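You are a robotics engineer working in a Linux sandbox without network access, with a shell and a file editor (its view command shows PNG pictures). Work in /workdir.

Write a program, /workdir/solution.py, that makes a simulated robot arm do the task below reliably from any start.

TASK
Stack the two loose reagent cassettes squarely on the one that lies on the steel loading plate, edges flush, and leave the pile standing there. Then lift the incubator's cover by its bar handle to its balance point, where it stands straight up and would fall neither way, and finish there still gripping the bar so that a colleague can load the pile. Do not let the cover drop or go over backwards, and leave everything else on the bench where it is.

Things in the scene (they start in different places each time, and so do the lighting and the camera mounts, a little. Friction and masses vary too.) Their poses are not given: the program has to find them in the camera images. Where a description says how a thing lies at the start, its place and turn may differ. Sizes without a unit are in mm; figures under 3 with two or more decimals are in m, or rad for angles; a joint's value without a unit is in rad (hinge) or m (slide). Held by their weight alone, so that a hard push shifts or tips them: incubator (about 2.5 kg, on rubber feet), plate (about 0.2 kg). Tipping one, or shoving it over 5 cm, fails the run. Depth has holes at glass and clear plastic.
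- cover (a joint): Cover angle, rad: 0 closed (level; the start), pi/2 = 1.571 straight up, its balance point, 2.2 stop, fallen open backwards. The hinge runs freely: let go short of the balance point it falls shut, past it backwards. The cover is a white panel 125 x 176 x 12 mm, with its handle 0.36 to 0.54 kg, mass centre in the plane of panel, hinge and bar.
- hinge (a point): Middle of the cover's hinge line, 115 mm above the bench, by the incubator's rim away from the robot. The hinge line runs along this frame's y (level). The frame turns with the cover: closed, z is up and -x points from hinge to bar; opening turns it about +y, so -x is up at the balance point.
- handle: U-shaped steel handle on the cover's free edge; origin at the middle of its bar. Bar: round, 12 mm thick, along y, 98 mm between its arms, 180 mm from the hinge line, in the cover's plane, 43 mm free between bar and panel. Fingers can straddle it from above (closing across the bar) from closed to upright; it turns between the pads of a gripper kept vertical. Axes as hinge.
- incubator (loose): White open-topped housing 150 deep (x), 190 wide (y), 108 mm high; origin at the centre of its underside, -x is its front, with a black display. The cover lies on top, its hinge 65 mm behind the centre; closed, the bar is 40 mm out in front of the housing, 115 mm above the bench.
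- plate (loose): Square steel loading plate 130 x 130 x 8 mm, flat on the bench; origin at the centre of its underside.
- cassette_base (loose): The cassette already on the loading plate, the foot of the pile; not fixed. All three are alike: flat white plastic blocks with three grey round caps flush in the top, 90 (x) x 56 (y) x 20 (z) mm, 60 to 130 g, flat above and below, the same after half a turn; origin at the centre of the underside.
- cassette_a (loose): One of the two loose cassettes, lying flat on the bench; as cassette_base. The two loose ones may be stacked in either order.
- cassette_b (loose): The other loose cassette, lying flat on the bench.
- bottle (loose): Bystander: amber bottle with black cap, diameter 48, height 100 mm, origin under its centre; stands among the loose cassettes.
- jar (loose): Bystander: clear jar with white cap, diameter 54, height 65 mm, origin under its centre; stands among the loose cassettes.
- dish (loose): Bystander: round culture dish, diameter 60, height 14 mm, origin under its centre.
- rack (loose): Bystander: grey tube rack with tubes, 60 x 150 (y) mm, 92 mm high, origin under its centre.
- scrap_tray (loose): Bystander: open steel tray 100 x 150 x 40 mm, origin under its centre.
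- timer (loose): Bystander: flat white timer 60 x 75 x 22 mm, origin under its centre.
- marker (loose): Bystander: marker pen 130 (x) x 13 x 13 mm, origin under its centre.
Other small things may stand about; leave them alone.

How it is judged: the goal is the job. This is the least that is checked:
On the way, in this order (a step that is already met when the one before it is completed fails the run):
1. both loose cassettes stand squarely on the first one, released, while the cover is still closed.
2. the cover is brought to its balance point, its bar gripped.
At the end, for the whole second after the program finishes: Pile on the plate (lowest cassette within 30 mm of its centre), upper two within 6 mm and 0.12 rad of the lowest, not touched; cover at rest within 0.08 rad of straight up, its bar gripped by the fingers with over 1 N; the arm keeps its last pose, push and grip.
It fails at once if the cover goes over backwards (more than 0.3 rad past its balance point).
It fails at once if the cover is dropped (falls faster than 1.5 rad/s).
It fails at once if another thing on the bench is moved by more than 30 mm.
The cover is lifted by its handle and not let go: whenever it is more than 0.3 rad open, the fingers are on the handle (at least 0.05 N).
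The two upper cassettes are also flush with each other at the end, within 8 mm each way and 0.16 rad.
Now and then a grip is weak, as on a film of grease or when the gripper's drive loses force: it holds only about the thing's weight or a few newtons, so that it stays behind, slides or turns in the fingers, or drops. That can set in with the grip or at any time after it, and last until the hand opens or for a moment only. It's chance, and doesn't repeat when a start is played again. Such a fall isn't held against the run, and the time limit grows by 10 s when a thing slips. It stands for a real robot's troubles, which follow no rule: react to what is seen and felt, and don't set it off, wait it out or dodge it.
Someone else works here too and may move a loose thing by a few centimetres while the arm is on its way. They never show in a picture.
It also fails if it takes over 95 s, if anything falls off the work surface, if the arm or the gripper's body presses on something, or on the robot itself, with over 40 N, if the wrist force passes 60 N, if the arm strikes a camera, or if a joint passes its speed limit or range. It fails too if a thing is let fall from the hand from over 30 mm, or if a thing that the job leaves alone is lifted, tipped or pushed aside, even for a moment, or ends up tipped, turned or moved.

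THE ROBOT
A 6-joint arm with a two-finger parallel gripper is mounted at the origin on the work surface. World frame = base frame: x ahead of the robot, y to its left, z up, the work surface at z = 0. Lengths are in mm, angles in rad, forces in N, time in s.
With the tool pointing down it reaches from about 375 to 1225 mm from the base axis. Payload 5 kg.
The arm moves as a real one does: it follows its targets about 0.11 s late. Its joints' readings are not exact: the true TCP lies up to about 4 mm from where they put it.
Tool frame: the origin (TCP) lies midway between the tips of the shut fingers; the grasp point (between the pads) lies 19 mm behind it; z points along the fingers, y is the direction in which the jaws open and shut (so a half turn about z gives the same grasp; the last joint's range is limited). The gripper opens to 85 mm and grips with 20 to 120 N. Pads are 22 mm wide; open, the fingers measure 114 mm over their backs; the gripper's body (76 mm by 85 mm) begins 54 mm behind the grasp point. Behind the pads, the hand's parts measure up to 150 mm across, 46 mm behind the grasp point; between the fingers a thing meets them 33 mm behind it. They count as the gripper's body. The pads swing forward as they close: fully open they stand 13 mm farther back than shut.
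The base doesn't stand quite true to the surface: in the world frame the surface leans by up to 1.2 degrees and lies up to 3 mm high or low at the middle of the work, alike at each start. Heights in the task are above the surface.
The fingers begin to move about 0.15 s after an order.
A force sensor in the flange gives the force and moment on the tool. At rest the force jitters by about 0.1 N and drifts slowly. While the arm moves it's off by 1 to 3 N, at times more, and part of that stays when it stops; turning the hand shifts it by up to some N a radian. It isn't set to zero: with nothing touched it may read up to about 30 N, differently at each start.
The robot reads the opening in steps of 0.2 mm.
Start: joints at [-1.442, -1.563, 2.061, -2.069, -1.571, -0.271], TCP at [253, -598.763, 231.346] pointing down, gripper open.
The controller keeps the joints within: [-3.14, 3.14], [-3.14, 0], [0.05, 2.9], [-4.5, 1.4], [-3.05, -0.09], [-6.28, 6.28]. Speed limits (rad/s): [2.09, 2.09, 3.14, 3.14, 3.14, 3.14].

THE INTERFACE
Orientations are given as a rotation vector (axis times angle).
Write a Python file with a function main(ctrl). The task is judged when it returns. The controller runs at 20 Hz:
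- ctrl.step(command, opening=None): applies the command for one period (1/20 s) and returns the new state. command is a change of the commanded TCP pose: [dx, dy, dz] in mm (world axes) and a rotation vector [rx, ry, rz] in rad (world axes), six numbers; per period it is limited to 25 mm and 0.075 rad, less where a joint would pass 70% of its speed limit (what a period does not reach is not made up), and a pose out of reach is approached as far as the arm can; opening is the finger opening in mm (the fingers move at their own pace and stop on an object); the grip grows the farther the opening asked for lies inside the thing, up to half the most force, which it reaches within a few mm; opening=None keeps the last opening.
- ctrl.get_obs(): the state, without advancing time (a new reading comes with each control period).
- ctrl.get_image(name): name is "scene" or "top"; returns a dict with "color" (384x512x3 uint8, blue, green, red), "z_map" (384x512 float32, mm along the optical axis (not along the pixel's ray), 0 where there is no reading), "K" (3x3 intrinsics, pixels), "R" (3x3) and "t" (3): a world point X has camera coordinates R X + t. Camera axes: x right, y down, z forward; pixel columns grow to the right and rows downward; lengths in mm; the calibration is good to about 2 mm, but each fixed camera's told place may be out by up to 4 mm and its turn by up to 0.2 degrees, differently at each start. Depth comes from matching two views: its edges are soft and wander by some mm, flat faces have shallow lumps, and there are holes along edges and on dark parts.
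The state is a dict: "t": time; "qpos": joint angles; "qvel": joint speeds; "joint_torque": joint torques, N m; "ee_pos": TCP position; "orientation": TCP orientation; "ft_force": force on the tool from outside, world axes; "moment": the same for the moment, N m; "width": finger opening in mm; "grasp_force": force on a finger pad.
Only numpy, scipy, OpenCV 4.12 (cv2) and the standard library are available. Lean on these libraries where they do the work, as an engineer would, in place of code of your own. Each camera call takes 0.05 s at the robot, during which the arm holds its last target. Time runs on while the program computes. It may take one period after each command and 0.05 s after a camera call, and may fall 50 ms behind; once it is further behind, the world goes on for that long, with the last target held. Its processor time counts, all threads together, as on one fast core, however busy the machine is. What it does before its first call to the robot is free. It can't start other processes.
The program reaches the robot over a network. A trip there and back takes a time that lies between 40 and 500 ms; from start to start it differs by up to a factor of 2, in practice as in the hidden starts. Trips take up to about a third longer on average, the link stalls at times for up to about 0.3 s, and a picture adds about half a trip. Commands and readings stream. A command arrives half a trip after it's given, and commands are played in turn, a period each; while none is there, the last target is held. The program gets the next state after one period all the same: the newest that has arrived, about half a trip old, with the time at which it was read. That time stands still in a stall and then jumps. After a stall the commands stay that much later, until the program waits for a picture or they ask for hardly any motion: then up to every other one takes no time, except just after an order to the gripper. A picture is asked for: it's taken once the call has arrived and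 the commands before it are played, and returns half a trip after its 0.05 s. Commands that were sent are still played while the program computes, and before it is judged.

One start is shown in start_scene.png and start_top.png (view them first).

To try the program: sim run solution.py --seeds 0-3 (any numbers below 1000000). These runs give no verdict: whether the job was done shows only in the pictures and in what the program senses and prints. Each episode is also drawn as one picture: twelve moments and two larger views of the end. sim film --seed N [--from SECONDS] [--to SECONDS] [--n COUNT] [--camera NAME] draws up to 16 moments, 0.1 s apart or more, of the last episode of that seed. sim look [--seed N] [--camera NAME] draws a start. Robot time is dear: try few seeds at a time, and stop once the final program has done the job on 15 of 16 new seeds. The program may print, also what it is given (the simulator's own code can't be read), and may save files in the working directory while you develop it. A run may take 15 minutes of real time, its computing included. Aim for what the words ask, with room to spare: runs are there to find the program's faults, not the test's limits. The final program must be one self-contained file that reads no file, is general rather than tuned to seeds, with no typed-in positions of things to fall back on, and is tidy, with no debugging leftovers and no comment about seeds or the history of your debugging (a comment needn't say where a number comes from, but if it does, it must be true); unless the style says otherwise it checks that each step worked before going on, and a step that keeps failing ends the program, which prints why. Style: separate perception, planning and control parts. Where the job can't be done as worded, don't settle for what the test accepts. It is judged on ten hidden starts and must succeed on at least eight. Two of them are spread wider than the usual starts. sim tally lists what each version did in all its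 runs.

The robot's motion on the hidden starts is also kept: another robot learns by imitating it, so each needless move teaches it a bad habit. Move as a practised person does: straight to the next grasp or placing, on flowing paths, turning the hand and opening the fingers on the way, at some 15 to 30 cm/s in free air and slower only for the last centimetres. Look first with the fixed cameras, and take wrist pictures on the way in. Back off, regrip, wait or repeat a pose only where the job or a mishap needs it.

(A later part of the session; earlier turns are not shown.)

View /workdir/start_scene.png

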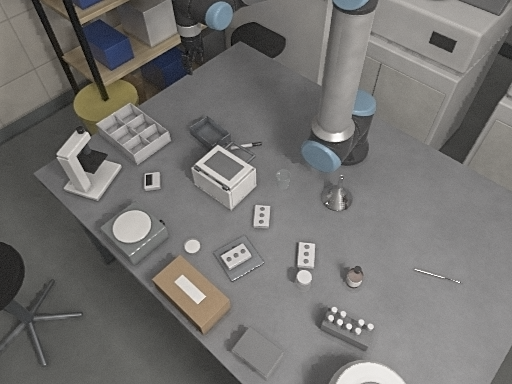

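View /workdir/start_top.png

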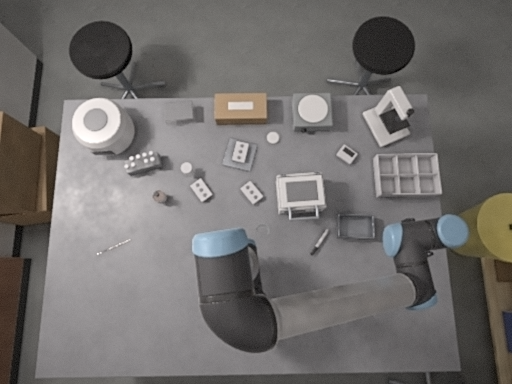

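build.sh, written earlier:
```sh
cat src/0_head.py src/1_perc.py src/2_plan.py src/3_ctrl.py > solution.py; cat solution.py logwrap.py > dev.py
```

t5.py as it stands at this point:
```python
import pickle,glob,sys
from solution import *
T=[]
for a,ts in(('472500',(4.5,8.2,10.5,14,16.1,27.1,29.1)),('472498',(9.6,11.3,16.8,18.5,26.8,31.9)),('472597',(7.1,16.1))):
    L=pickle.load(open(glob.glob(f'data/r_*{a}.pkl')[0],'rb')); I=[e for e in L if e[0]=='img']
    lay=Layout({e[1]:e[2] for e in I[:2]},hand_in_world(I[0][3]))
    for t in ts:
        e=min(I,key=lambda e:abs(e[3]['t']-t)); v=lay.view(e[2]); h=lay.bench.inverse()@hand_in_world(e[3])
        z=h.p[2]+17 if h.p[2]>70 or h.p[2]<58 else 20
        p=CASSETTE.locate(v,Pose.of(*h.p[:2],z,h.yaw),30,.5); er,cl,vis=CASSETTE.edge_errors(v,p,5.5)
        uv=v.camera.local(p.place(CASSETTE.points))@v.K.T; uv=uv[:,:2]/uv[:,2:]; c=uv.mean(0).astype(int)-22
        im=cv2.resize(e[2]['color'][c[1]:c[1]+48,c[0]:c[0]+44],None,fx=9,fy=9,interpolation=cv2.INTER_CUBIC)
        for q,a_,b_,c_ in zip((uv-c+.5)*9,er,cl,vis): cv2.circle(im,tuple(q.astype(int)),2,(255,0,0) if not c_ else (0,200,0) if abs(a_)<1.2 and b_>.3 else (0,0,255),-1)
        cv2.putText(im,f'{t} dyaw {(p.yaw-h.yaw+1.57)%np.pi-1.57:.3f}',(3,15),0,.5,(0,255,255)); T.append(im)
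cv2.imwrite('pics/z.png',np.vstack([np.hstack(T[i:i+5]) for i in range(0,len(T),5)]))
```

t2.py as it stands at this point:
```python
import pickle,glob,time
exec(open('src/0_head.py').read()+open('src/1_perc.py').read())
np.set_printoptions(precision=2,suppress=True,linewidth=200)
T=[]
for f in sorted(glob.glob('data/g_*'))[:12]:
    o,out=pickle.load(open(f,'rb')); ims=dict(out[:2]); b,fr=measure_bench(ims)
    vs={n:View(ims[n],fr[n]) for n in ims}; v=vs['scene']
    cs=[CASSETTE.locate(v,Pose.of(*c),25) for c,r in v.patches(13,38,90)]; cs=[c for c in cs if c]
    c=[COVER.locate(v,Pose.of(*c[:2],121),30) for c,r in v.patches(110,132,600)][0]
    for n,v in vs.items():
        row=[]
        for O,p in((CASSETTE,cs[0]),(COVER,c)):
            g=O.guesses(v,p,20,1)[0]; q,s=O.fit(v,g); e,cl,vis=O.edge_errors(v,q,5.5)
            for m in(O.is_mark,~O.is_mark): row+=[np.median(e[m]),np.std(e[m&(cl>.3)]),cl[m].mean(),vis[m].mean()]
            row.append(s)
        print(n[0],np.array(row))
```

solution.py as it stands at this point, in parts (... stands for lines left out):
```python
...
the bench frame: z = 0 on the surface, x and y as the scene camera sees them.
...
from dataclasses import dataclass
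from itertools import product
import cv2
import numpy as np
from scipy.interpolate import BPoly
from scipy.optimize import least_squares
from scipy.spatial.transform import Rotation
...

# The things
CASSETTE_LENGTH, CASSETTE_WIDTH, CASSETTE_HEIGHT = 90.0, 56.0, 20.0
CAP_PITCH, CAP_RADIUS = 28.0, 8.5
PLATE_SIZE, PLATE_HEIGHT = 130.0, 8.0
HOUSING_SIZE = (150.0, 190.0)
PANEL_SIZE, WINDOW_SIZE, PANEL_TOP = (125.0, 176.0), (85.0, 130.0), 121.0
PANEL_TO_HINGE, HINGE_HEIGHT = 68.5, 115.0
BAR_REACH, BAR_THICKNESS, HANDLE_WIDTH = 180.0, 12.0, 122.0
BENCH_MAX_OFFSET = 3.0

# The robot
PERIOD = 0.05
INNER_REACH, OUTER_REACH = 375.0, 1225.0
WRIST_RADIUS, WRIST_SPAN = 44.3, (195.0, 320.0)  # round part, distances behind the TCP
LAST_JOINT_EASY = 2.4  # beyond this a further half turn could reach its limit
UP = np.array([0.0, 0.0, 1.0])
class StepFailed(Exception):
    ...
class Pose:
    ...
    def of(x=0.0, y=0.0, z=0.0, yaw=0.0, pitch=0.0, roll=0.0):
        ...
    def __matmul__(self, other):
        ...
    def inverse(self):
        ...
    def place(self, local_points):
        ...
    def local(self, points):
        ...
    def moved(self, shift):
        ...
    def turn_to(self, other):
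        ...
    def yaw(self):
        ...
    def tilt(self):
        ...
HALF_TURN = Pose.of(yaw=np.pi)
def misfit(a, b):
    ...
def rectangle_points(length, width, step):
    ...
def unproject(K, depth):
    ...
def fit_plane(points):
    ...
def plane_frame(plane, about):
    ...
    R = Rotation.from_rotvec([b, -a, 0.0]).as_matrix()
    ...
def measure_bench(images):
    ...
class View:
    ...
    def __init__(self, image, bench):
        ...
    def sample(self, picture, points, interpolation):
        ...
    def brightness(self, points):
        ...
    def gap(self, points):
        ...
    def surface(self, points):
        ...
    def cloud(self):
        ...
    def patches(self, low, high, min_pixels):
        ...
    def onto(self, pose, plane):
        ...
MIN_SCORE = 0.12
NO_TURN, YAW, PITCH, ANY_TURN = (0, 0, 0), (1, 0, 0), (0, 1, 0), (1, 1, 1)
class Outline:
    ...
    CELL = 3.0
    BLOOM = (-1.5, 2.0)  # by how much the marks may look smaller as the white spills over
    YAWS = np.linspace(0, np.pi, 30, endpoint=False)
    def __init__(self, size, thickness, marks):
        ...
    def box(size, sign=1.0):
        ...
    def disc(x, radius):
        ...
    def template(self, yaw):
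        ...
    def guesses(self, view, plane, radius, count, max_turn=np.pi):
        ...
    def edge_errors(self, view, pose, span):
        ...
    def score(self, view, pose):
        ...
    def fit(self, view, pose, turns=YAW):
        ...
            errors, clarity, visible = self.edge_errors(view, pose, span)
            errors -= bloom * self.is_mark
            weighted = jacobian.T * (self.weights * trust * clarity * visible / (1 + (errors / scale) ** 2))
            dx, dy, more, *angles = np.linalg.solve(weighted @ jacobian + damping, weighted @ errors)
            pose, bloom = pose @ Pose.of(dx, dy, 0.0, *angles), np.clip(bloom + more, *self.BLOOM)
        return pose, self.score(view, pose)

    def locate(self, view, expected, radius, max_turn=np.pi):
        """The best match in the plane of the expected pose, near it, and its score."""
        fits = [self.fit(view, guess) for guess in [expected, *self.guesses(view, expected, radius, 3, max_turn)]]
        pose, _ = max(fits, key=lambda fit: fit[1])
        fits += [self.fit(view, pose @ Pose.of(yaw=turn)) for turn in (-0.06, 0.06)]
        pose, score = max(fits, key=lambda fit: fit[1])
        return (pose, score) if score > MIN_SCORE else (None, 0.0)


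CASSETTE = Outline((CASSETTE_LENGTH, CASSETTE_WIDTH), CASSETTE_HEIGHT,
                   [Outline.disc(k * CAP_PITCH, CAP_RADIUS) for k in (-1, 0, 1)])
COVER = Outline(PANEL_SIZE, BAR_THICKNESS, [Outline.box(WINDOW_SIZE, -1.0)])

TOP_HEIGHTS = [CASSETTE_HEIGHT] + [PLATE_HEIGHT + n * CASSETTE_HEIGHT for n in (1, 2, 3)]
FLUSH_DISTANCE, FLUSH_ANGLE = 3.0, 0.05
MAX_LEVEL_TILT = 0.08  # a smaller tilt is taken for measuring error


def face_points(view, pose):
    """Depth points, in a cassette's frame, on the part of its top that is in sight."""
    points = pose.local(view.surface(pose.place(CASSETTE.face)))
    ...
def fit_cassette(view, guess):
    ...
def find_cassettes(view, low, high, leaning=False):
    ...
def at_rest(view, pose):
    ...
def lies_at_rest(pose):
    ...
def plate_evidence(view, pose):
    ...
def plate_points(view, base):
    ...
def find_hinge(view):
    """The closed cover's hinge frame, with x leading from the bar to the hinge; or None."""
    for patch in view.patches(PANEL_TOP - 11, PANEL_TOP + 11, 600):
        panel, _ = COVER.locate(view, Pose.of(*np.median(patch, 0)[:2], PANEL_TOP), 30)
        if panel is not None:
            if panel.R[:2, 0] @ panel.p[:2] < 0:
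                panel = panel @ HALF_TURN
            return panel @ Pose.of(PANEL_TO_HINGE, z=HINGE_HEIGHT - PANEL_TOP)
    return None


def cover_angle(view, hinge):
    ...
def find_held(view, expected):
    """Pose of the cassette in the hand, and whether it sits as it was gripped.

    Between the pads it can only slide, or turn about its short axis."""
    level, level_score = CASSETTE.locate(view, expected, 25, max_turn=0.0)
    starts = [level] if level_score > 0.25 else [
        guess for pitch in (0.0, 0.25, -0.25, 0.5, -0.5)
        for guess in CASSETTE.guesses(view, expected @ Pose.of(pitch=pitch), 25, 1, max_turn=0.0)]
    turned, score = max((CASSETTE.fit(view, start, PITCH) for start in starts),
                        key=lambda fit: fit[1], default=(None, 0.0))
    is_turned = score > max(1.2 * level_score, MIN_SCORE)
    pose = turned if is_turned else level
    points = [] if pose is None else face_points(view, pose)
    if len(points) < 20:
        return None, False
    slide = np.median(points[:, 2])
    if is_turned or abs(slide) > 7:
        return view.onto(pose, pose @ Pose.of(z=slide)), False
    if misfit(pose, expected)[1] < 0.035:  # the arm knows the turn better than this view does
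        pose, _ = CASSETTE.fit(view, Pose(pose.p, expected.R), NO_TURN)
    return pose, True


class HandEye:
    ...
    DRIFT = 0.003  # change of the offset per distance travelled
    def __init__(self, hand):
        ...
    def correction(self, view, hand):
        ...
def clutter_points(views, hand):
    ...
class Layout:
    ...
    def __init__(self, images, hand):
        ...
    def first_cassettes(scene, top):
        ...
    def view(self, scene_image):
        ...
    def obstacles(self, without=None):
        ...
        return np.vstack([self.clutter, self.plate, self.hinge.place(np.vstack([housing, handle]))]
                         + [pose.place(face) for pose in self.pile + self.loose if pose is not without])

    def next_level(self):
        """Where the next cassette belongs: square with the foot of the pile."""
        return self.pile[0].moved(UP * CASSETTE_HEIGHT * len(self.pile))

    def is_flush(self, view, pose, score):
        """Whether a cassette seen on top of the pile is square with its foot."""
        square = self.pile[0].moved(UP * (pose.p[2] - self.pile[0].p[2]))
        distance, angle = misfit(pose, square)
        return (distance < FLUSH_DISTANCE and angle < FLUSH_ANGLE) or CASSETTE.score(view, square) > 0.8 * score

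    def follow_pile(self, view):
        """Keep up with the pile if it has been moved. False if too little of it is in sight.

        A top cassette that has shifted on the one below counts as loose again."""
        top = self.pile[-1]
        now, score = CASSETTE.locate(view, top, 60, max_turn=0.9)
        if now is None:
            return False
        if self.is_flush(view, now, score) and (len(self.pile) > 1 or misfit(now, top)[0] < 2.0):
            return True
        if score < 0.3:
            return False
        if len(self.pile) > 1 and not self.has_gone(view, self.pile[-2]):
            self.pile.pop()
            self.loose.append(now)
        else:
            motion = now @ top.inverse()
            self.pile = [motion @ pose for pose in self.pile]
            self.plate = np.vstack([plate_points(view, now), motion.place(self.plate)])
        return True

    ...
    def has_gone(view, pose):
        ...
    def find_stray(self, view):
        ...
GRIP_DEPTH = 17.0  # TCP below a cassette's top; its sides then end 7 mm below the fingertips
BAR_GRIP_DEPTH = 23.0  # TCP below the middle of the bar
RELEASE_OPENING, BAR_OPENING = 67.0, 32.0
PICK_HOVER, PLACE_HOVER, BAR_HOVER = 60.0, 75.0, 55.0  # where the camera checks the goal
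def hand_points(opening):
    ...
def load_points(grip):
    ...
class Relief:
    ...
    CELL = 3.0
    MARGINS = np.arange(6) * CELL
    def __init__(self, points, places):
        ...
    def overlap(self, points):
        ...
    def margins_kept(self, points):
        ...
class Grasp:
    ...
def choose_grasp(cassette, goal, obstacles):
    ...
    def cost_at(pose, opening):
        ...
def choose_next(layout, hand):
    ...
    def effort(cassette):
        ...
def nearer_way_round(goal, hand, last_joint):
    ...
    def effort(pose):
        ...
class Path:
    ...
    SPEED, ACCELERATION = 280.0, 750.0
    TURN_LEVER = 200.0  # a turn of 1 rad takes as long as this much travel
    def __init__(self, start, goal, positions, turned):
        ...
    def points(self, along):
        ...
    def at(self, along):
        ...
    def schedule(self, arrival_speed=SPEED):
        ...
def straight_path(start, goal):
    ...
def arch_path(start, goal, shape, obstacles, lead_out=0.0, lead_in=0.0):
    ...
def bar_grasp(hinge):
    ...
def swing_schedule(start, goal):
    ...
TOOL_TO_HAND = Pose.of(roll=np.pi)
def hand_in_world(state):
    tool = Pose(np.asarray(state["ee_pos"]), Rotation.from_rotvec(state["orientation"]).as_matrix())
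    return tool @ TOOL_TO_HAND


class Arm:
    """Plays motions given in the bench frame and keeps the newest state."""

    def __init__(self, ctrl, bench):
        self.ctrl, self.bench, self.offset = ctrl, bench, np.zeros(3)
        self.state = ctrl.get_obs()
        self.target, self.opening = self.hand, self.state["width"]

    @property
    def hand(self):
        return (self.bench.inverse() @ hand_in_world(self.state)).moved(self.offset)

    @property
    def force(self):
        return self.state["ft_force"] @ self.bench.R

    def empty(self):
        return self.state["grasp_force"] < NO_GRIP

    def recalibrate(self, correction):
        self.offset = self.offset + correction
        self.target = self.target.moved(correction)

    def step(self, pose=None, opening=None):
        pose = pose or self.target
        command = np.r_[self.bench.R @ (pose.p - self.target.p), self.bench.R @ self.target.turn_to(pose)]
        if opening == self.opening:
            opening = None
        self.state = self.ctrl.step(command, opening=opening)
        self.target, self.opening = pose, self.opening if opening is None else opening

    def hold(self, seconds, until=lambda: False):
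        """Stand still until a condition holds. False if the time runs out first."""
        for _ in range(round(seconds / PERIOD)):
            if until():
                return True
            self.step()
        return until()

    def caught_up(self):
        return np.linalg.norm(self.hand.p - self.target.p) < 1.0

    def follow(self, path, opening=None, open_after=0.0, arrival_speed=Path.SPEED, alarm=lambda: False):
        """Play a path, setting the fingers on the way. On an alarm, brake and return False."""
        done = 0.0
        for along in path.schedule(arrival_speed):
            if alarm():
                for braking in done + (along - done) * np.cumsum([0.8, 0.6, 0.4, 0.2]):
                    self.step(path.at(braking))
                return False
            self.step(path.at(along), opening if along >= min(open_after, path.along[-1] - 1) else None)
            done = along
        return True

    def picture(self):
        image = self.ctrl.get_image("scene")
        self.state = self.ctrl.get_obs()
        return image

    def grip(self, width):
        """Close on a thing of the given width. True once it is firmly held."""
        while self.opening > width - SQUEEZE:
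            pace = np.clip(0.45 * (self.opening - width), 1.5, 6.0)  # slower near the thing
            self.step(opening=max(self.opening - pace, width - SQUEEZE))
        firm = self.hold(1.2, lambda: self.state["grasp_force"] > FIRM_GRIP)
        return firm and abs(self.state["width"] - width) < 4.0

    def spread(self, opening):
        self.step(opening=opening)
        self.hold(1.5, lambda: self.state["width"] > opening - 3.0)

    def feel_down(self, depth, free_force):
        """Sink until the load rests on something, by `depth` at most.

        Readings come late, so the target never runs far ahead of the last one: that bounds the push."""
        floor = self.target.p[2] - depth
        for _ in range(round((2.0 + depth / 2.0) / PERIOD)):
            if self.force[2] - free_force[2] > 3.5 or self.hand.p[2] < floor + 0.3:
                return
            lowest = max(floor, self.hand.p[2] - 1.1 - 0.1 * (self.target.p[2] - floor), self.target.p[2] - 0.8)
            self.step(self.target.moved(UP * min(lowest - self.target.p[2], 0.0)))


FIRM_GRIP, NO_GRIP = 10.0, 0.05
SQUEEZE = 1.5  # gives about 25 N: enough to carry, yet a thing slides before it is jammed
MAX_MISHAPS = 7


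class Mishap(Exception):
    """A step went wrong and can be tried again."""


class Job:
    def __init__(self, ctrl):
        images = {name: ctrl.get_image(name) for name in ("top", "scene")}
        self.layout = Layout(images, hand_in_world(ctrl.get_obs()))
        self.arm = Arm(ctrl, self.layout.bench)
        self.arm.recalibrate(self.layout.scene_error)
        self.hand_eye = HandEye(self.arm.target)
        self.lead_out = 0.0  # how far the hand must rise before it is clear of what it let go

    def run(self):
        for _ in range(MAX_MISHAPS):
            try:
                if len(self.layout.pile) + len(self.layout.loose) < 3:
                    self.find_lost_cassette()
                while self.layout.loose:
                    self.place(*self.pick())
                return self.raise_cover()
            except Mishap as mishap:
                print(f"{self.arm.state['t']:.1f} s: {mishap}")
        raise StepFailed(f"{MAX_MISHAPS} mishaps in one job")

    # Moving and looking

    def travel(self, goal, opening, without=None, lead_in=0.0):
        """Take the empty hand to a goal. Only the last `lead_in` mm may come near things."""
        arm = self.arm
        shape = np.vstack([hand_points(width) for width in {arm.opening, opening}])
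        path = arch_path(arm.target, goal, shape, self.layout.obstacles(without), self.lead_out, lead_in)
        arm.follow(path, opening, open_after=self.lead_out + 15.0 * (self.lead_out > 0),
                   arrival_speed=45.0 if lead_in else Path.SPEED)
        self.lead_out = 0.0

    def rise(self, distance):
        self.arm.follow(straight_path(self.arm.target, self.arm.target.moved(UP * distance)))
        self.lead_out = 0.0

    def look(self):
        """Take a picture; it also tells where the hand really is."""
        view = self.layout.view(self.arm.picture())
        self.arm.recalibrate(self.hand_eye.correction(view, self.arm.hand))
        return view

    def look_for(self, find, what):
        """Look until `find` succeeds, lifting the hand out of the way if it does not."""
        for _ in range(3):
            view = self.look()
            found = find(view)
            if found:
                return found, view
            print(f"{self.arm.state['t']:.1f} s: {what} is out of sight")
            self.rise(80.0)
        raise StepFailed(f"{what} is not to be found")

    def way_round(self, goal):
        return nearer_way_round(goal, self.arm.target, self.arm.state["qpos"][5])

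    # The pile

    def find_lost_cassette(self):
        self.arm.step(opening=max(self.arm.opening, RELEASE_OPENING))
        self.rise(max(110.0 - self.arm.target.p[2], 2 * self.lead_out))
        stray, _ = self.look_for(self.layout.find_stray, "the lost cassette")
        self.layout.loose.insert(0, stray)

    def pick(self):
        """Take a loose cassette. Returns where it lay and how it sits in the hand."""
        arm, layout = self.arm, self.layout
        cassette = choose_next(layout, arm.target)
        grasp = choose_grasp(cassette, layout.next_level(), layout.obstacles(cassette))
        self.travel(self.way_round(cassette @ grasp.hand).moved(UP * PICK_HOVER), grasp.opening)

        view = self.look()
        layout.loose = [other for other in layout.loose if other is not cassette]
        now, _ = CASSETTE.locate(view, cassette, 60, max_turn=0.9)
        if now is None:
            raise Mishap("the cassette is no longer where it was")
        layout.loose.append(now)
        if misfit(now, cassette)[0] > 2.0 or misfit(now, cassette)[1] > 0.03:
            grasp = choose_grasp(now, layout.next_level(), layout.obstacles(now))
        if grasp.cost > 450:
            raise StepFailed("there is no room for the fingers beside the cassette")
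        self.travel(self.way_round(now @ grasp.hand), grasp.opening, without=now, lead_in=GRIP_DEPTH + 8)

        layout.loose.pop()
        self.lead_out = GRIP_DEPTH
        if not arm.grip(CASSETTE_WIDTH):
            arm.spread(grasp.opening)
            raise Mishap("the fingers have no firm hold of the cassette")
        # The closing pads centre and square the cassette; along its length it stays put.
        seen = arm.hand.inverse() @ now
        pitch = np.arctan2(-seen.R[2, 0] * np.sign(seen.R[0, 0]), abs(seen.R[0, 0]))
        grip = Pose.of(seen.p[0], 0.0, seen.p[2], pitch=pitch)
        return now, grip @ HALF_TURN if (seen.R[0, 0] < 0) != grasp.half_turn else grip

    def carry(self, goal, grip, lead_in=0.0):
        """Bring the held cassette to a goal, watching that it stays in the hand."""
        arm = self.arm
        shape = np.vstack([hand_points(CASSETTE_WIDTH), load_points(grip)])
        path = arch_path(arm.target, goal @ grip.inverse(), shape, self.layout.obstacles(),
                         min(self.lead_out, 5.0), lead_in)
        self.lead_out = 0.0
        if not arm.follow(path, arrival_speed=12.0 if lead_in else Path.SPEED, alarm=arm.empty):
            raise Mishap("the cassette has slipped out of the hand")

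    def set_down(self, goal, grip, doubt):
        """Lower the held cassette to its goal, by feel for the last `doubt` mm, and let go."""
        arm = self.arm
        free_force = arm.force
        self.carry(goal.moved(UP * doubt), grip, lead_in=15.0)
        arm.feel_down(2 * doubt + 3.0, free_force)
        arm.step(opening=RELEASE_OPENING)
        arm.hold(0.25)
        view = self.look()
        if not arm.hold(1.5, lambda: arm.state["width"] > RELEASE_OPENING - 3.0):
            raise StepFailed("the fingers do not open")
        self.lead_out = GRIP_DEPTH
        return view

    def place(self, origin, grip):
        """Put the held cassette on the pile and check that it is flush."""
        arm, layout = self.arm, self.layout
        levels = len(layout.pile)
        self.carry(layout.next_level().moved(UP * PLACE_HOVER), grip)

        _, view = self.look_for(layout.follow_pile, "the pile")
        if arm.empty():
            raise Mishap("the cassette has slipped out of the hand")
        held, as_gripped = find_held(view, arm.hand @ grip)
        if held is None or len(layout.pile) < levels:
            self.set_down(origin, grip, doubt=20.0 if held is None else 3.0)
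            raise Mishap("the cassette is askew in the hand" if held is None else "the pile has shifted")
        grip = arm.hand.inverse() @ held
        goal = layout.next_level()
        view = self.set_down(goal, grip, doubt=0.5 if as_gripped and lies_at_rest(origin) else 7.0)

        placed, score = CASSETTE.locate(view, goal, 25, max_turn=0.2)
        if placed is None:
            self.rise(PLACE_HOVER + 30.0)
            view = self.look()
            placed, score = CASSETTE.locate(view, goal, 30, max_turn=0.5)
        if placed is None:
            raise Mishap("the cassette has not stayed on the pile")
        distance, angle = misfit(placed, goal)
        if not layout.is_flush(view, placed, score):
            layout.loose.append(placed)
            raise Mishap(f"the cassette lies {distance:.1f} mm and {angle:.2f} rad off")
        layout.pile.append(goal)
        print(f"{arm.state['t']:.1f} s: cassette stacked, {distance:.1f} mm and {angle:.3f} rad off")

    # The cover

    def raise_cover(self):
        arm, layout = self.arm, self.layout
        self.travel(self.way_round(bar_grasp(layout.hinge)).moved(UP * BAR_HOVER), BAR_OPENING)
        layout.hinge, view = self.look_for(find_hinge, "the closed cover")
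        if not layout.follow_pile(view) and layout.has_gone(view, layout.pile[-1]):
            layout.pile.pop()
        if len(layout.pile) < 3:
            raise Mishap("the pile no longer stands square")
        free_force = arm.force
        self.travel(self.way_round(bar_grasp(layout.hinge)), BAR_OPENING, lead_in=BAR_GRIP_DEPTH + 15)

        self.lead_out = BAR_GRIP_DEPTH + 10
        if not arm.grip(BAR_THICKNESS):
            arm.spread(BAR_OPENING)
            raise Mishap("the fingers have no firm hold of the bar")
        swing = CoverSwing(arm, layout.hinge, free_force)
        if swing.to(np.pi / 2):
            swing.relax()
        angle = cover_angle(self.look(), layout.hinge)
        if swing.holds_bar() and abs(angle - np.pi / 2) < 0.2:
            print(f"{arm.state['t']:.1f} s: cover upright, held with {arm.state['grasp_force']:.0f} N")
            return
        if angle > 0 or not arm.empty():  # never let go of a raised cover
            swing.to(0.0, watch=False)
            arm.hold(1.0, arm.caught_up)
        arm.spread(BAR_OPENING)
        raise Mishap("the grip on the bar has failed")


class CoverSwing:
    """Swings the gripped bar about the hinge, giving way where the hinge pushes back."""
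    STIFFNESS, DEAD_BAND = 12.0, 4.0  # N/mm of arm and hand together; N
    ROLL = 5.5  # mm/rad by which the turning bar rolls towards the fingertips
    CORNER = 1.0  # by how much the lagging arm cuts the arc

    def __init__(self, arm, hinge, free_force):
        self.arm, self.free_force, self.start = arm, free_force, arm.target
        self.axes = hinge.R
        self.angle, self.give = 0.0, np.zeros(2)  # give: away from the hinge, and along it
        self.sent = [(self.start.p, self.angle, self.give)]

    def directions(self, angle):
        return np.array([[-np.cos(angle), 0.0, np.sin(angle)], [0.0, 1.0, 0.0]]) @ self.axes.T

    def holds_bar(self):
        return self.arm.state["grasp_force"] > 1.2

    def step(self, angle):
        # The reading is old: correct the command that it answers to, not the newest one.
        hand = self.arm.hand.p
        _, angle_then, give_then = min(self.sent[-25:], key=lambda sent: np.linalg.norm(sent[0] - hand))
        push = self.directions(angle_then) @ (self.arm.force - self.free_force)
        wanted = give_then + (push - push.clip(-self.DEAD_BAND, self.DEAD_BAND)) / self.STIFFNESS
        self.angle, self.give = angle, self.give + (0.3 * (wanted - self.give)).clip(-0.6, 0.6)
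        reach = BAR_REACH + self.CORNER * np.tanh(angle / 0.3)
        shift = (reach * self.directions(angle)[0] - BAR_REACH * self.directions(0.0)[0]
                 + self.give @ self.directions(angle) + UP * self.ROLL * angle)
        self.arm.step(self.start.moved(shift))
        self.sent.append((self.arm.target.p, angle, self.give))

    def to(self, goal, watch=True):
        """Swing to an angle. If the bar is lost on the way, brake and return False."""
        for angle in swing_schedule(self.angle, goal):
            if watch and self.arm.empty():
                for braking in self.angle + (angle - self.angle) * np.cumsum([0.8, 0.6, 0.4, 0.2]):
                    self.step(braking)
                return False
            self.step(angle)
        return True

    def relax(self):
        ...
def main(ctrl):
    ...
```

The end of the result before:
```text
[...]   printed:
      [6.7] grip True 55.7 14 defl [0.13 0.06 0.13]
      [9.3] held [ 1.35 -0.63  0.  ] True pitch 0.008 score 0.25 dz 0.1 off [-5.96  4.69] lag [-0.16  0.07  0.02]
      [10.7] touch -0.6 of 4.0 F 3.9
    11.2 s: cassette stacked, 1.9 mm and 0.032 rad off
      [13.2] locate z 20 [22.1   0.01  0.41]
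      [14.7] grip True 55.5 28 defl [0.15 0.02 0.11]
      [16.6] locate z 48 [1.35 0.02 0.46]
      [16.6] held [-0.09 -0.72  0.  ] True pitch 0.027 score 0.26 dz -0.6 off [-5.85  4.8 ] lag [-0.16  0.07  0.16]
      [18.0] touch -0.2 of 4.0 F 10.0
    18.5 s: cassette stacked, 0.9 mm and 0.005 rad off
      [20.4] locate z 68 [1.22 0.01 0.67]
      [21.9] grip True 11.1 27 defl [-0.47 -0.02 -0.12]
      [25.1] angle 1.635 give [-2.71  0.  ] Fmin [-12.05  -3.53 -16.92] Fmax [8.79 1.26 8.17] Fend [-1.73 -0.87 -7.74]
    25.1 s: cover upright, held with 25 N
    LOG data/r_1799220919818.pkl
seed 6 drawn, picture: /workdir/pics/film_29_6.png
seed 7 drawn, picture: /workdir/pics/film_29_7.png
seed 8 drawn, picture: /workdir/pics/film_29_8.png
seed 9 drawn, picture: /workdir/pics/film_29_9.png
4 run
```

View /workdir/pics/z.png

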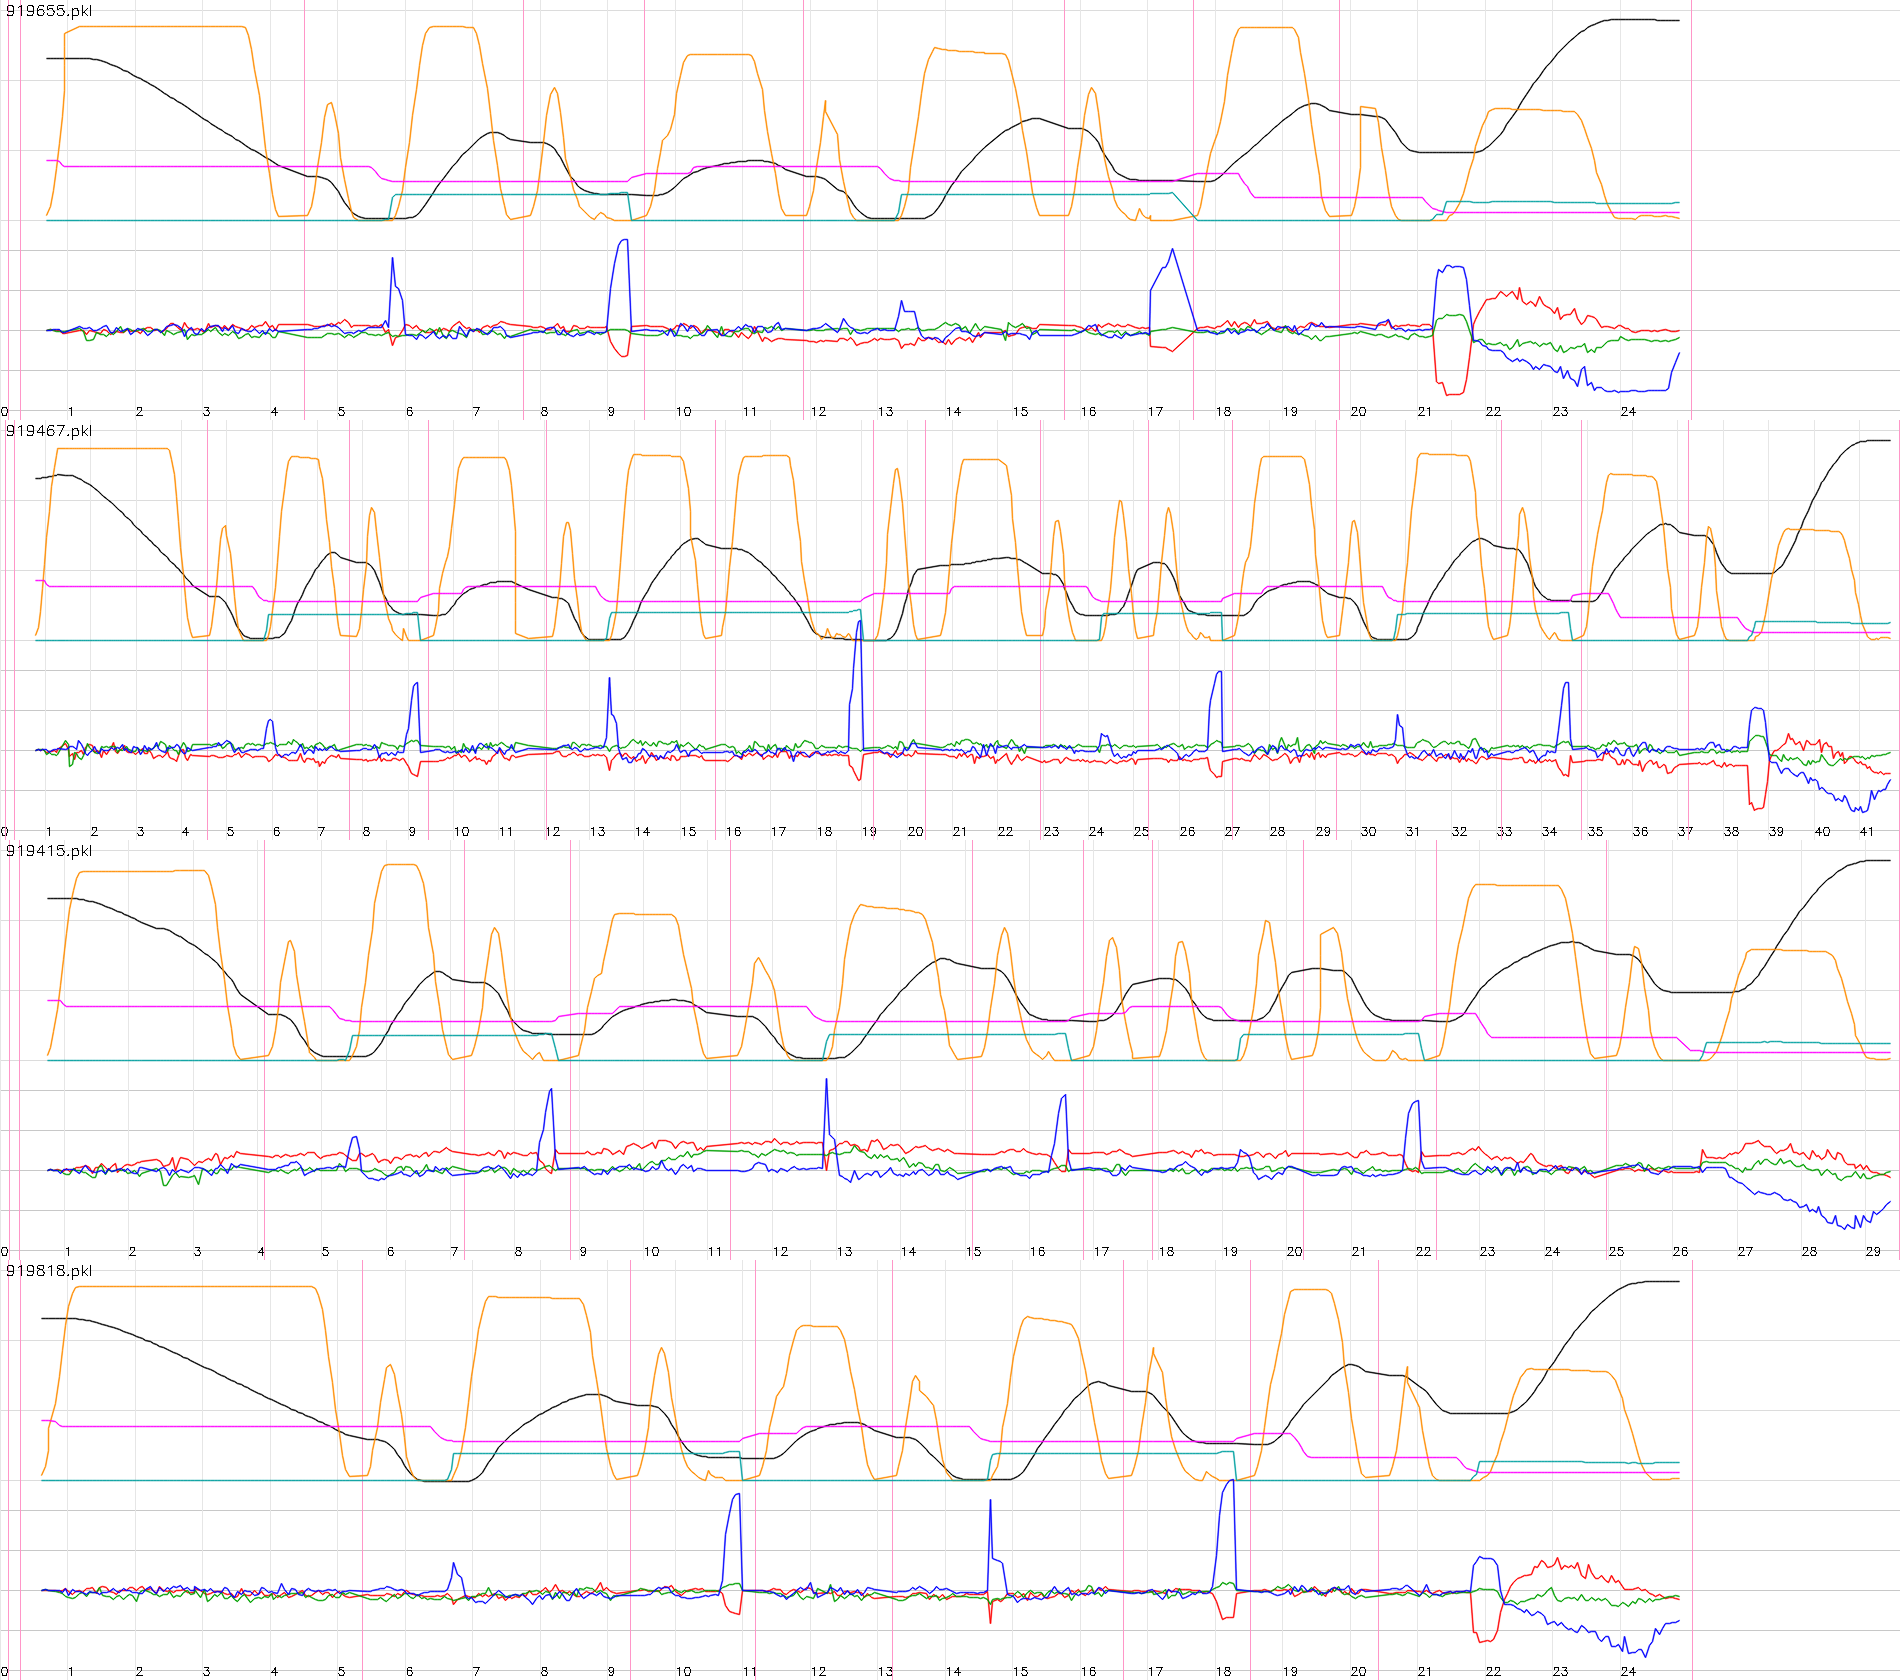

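```bash
cd /workdir; cat > t5.py <<'E'
import pickle,glob,sys
from solution import *
T=[]
for a,ts in(('919467',((7.7,28),(9.4,48),(12.1,48),(12.1,20),(15.8,48),(25.3,28),(34.9,68))),('919415',((8.9,48),(11.3,48),(16.8,68),(17.9,68),(22.3,68))),('919818',((11.2,48),(13.2,48),(16.6,48)))):
    L=pickle.load(open(glob.glob(f'data/r_*{a}.pkl')[0],'rb')); I=[e for e in L if e[0]=='img']
    lay=Layout({e[1]:e[2] for e in I[:2]},hand_in_world(I[0][3]))
    for t,z in ts:
        e=min(I,key=lambda e:abs(e[3]['t']-t)); v=lay.view(e[2]); h=lay.bench.inverse()@hand_in_world(e[3])
        ex=lay.pile[0].moved(UP*(z-28)) if z>20 else min(lay.loose,key=lambda c:np.linalg.norm(c.p-h.p))
        p,s=CASSETTE.locate(v,ex,30,.5); er,cl,vis=CASSETTE.edge_errors(v,p,5.5)
        uv=v.camera.local(p.place(CASSETTE.points))@v.K.T; uv=uv[:,:2]/uv[:,2:]; c=uv.mean(0).astype(int)-20
        im=cv2.resize(e[2]['color'][c[1]:c[1]+44,c[0]:c[0]+40],None,fx=10,fy=10,interpolation=cv2.INTER_CUBIC)
        for q,a_,b_,c_ in zip((uv-c+.5)*10,er,cl,vis): cv2.circle(im,tuple(q.astype(int)),2,(255,0,0) if not c_ else (0,200,0) if abs(a_)<1.2 and b_>.3 else (0,0,255),-1)
        cv2.putText(im,f'{t} z{z} dyaw {(p.yaw-ex.yaw+1.57)%np.pi-1.57:.3f} s {s:.2f}/{CASSETTE.score(v,ex):.2f}',(3,15),0,.55,(0,255,255)); T.append(im)
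cv2.imwrite('pics/z.png',np.vstack([np.hstack(T[i:i+5]) for i in range(0,len(T),5)]))
E
python3 t5.py; python3 - <<'E'
import pickle,glob
from solution import *
np.set_printoptions(precision=1,suppress=True,linewidth=200)
for f in sorted(glob.glob('data/r_*'))[3:]:
    L=pickle.load(open(f,'rb')); I=[e for e in L if e[0]=='img']; f0=I[-2][3]['ft_force']
    S=[e[3] for e in L if e[0]=='step' and e[3]['t']>I[-2][3]['t'] and 11.25<e[3]['width']<22]
    print(f[-10:],[(round(o['width'],1),round(float((o['ft_force']-f0)[0]))) for o in S[:9]])
E
```

View /workdir/pics/z.png

```text
472498.pkl [(21.3, 0), (18.9, 0), (14.7, 0), (12.4, 0)]
472500.pkl [(21.3, 0), (16.7, 0), (14.4, 0), (12.7, 0)]
472565.pkl [(17.8, 0), (14.7, 0), (14.4, 0)]
472597.pkl [(18.9, 0), (15.3, 0), (12.9, 0), (12.0, -7)]
919415.pkl [(14.0, -1), (12.9, -1), (12.9, -1), (12.9, -1), (11.8, 5)]
919467.pkl [(16.7, -1), (14.7, -1), (13.1, -10), (11.8, -10), (11.3, -12)]
919655.pkl [(20.9, 0), (16.9, -1), (14.7, -14), (13.3, -15), (11.8, -15)]
919818.pkl [(20.9, 0), (16.9, 0), (14.4, 0), (13.1, -10), (11.8, -10)]
```

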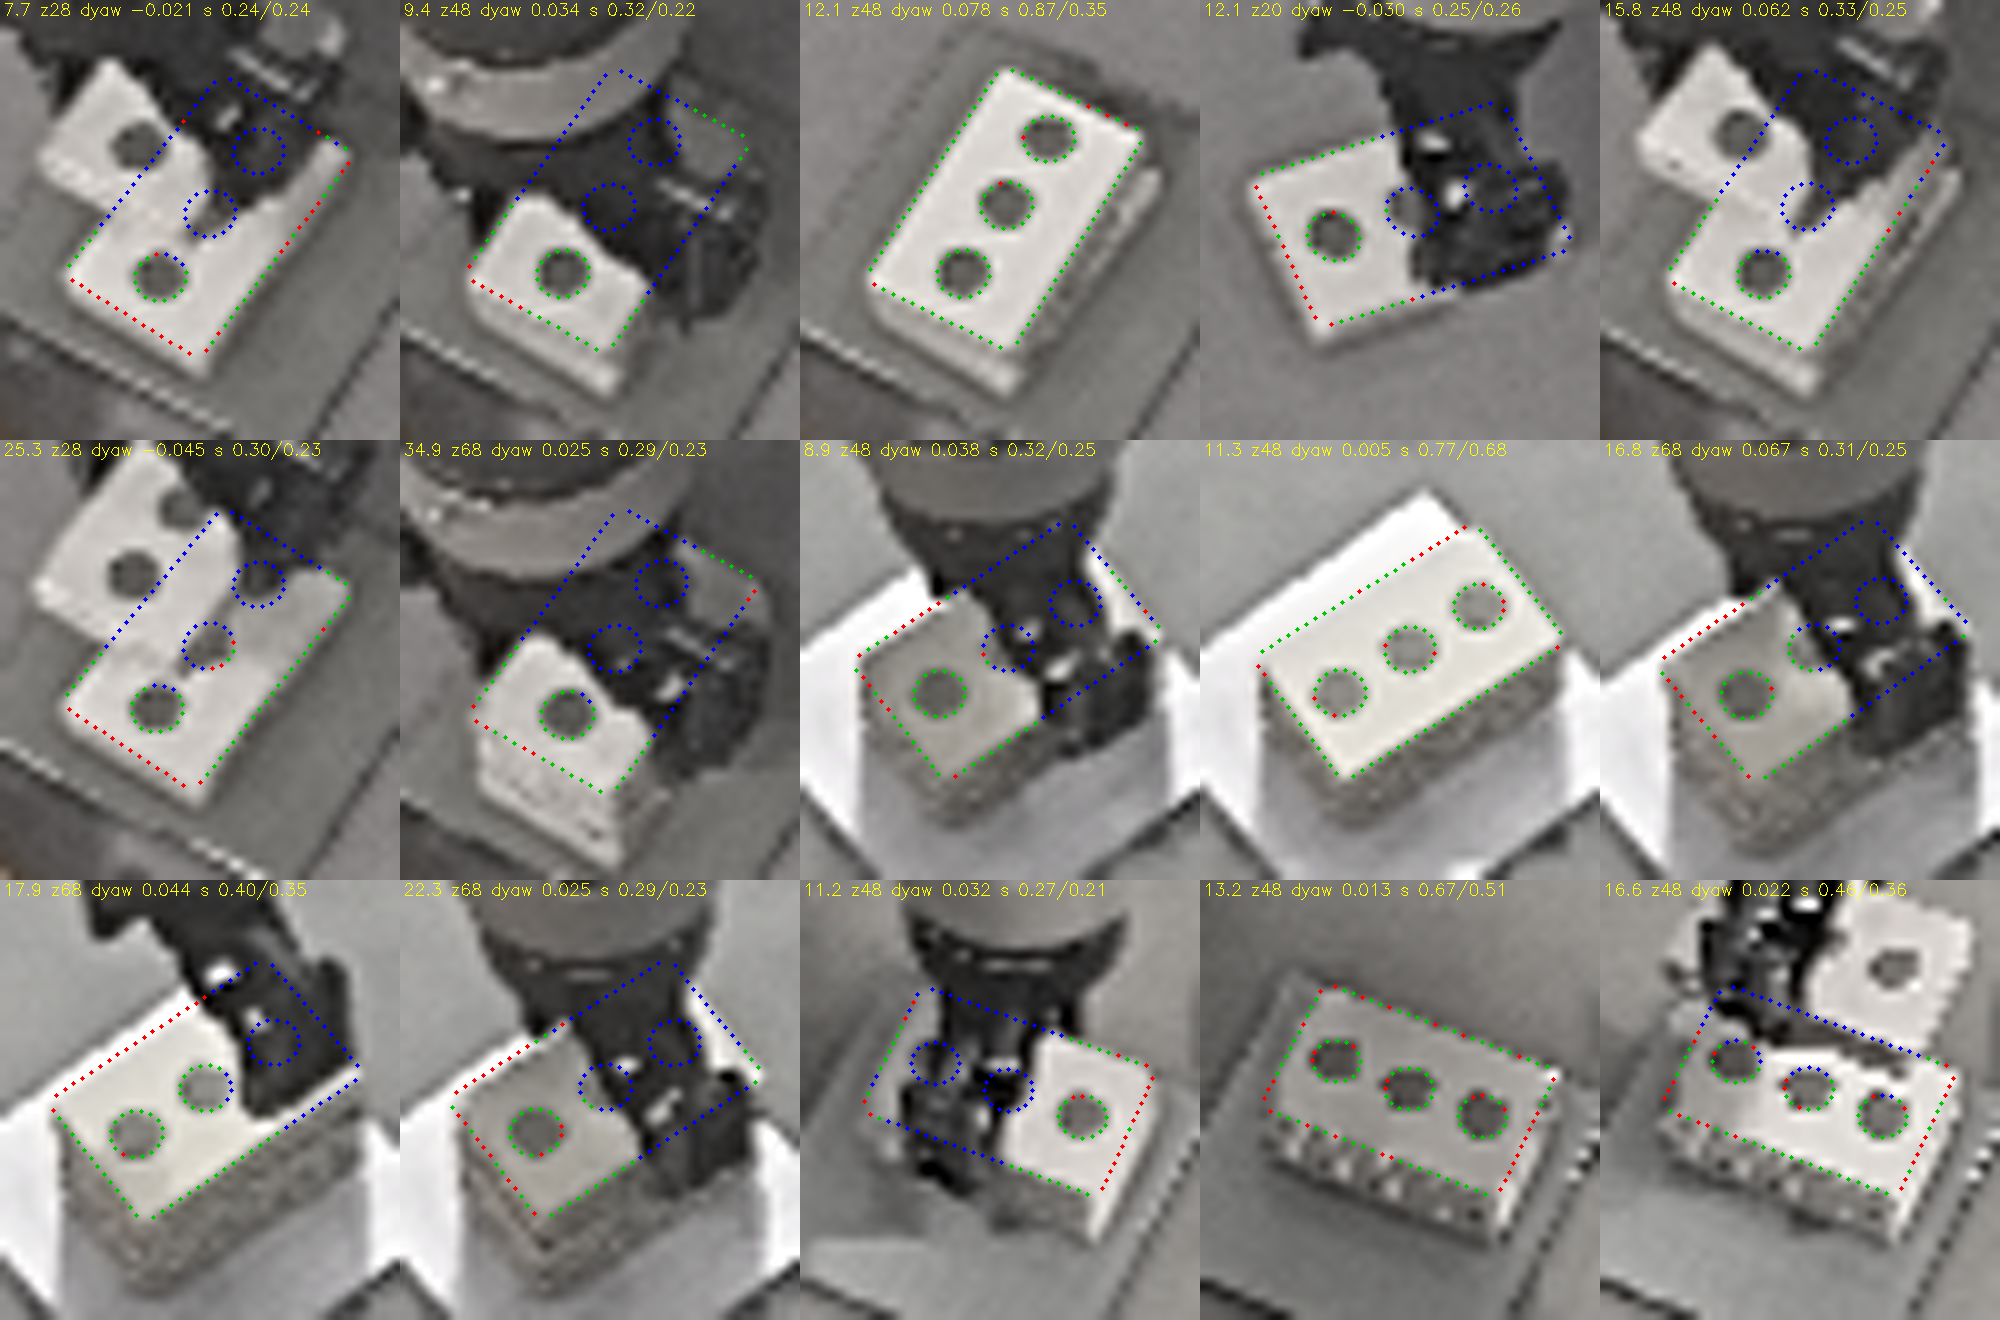

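```bash
cd /workdir; python3 - <<'E'
s=open('src/1_perc.py').read()
a=s.index("    def locate(self"); b=s.index("CASSETTE = Outline(")
s=s[:a]+'''    def locate(self, view, expected, radius, max_turn=np.pi):
        """The best match in the plane of the expected pose, near it, and its score.

        A partly hidden face shows its turn poorly, so the expected turn stands unless
        another fits clearly better."""
        fits = [self.fit(view, guess) for guess in [expected, *self.guesses(view, expected, radius, 3, max_turn)]]
        pose, _ = max(fits, key=lambda fit: fit[1])
        fits += [self.fit(view, pose @ Pose.of(yaw=turn)) for turn in (-0.06, 0.06)]
        pose, score = max(fits, key=lambda fit: fit[1])
        unturned, unturned_score = self.fit(view, Pose(pose.p, expected.R), NO_TURN)
        if unturned_score > max(score - 0.08, MIN_SCORE):
            return unturned, unturned_score
        return (pose, score) if score > MIN_SCORE else (None, 0.0)


'''+s[b:]
s=s.replace('''    if misfit(pose, expected)[1] < 0.035:  # the arm knows the turn better than this view does
        pose, _ = CASSETTE.fit(view, Pose(pose.p, expected.R), NO_TURN)
''','')
s=s.replace("is_turned = score > max(1.2 * level_score, MIN_SCORE)","is_turned = score > max(level_score + 0.08, MIN_SCORE)")
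s=s.replace('''        if panel is not None:
''','''        if panel is not None:
            panel, _ = COVER.fit(view, panel)
''')
s=s.replace("PANEL_TO_HINGE","WINDOW_TO_HINGE")
s=s.replace('''    def is_flush(self, view, pose, score):''','''    def is_flush(self, pose):''').replace('''        square = self.pile[0].moved(UP * (pose.p[2] - self.pile[0].p[2]))
        distance, angle = misfit(pose, square)
        return (distance < FLUSH_DISTANCE and angle < FLUSH_ANGLE) or CASSETTE.score(view, square) > 0.8 * score
''','''        distance, angle = misfit(pose, self.pile[0])
        return distance < FLUSH_DISTANCE and angle < FLUSH_ANGLE
''').replace("self.is_flush(view, now, score)","self.is_flush(now)").replace("FLUSH_ANGLE = 3.0, 0.05","FLUSH_ANGLE = 3.0, 0.06")
open('src/1_perc.py','w').write(s)
s=open('src/0_head.py').read().replace("PANEL_TO_HINGE, HINGE_HEIGHT = 68.5","WINDOW_TO_HINGE, HINGE_HEIGHT = 67.7"); open('src/0_head.py','w').write(s)
s=open('src/3_ctrl.py').read()
s=s.replace("layout.is_flush(view, placed, score)","layout.is_flush(placed)").replace("placed, score = ","placed, _ = ")
s=s.replace("self.hand.p[2] - 1.1 - 0.1 * (self.target.p[2] - floor)","self.hand.p[2] - leash")
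s=s.replace("""        floor = self.target.p[2] - depth
""","""        floor, leash = self.target.p[2] - depth, min(0.5 + 0.1 * depth, 2.0)
""")
a=s.index("    STIFFNESS, DEAD_BAND"); b=s.index("    def to(self, goal")
s=s[:a]+'''    STIFFNESS, DEAD_BAND = 12.0, 4.0  # N/mm of arm and hand together; N
    ROLL = 5.5  # mm/rad by which the turning bar rolls towards the fingertips
    ROLL_T, PULL, KT = 0.0, 2.0, 12.0

    def __init__(self, arm, hinge, free_force):
        self.arm, self.free_force, self.start = arm, free_force, arm.target
        self.axes = hinge.R
        self.angle, self.rolled = 0.0, 0.0
        self.give = np.zeros(2)  # away from the hinge, and along it
        self.sent = [(self.start.p, self.angle, self.give)]

    def directions(self, angle):
        return np.array([[-np.cos(angle), 0.0, np.sin(angle)], [0.0, 1.0, 0.0]]) @ self.axes.T

    def holds_bar(self):
        return self.arm.state["grasp_force"] > 1.2

    def step(self, angle):
        # The reading is old: correct the command that it answers to, not the newest one.
        hand = self.arm.hand.p
        _, angle_then, give_then = min(self.sent[:-26:-1], key=lambda sent: np.linalg.norm(sent[0] - hand))
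        push = self.directions(angle_then) @ (self.arm.force - self.free_force)
        excess = push - push.clip([-self.PULL, -self.DEAD_BAND], self.DEAD_BAND)
        wanted = give_then + excess / [self.STIFFNESS if push[0] > 0 else self.KT, self.STIFFNESS]
        self.give = self.give + (0.3 * (wanted - self.give)).clip(-0.6, 0.6)
        self.rolled += (self.ROLL if push[0] > -self.PULL else self.ROLL_T) * (angle - self.angle)
        self.angle = angle
        shift = (BAR_REACH * (self.directions(angle)[0] - self.directions(0.0)[0])
                 + self.give @ self.directions(angle) + UP * self.rolled)
        self.arm.step(self.start.moved(shift))
        self.sent.append((self.arm.target.p, angle, self.give))

'''+s[b:]
open('src/3_ctrl.py','w').write(s)
E
sh build.sh; cat solution.py > exp.py; cat >> exp.py <<'E'
def main(ctrl):
    global SQUEEZE
    np.set_printoptions(precision=1, suppress=True, linewidth=220)
    j=Job(ctrl); arm=j.arm; lay=j.layout
    j.travel(j.way_round(bar_grasp(lay.hinge)).moved(UP*BAR_HOVER),BAR_OPENING); j.look(); lay.hinge=find_hinge(j.look())
    j.travel(j.way_round(bar_grasp(lay.hinge)),BAR_OPENING,lead_in=38); home=arm.target
    for k,(sq,roll,rt,kt) in enumerate([(1.5,5.5,0,6),(0.9,5.5,0,6),(0.9,3.5,0,6),(0.9,5.5,5.5,12),(0.6,4.5,0,6)]):
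      for off in(-1,1):
        arm.follow(straight_path(arm.target,home.moved(lay.hinge.R[:,0]*off))); arm.hold(.3); f0=arm.force
        SQUEEZE=sq; arm.opening=arm.opening
        while arm.opening>12-sq: arm.step(opening=max(arm.opening-2,12-sq))
        arm.hold(.6); g=arm.state['grasp_force']
        CoverSwing.ROLL,CoverSwing.ROLL_T,CoverSwing.KT=roll,rt,kt
        s=CoverSwing(arm,lay.hinge,f0); R=[]; st=s.step
        def step(a): st(a); R.append([a,*((arm.force-f0)@s.axes)[[0,2]],s.give[0],s.rolled])
        s.step=step; s.to(np.pi/2); s.relax(); U=np.array(R); R.clear(); s.to(0.); D=np.array(R); arm.spread(20.)
        print(sq,roll,rt,kt,'off',off,'g',round(g),'n',len(U),'give/rolled',U[-1,3:],'down',D[-1,3:],D[:,1:3].min(0),D[:,1:3].max(0)); print('   x',U[::4,1]); print('   z',U[::4,2])
E
sim run exp.py --seeds 6
```

```text
seed 6: stopped at 11.28 s: the force at the wrist passed 60 N (11.28 s, 0.36 s of it while the program computed)
  peaks (forces smoothed over 0.04 s; joint_speed as a share of its limit): {'wrist_N': 60.01, 'joint_speed': 0.29}
seed 6 drawn, picture: /workdir/pics/film_30_6.png
1 run
```

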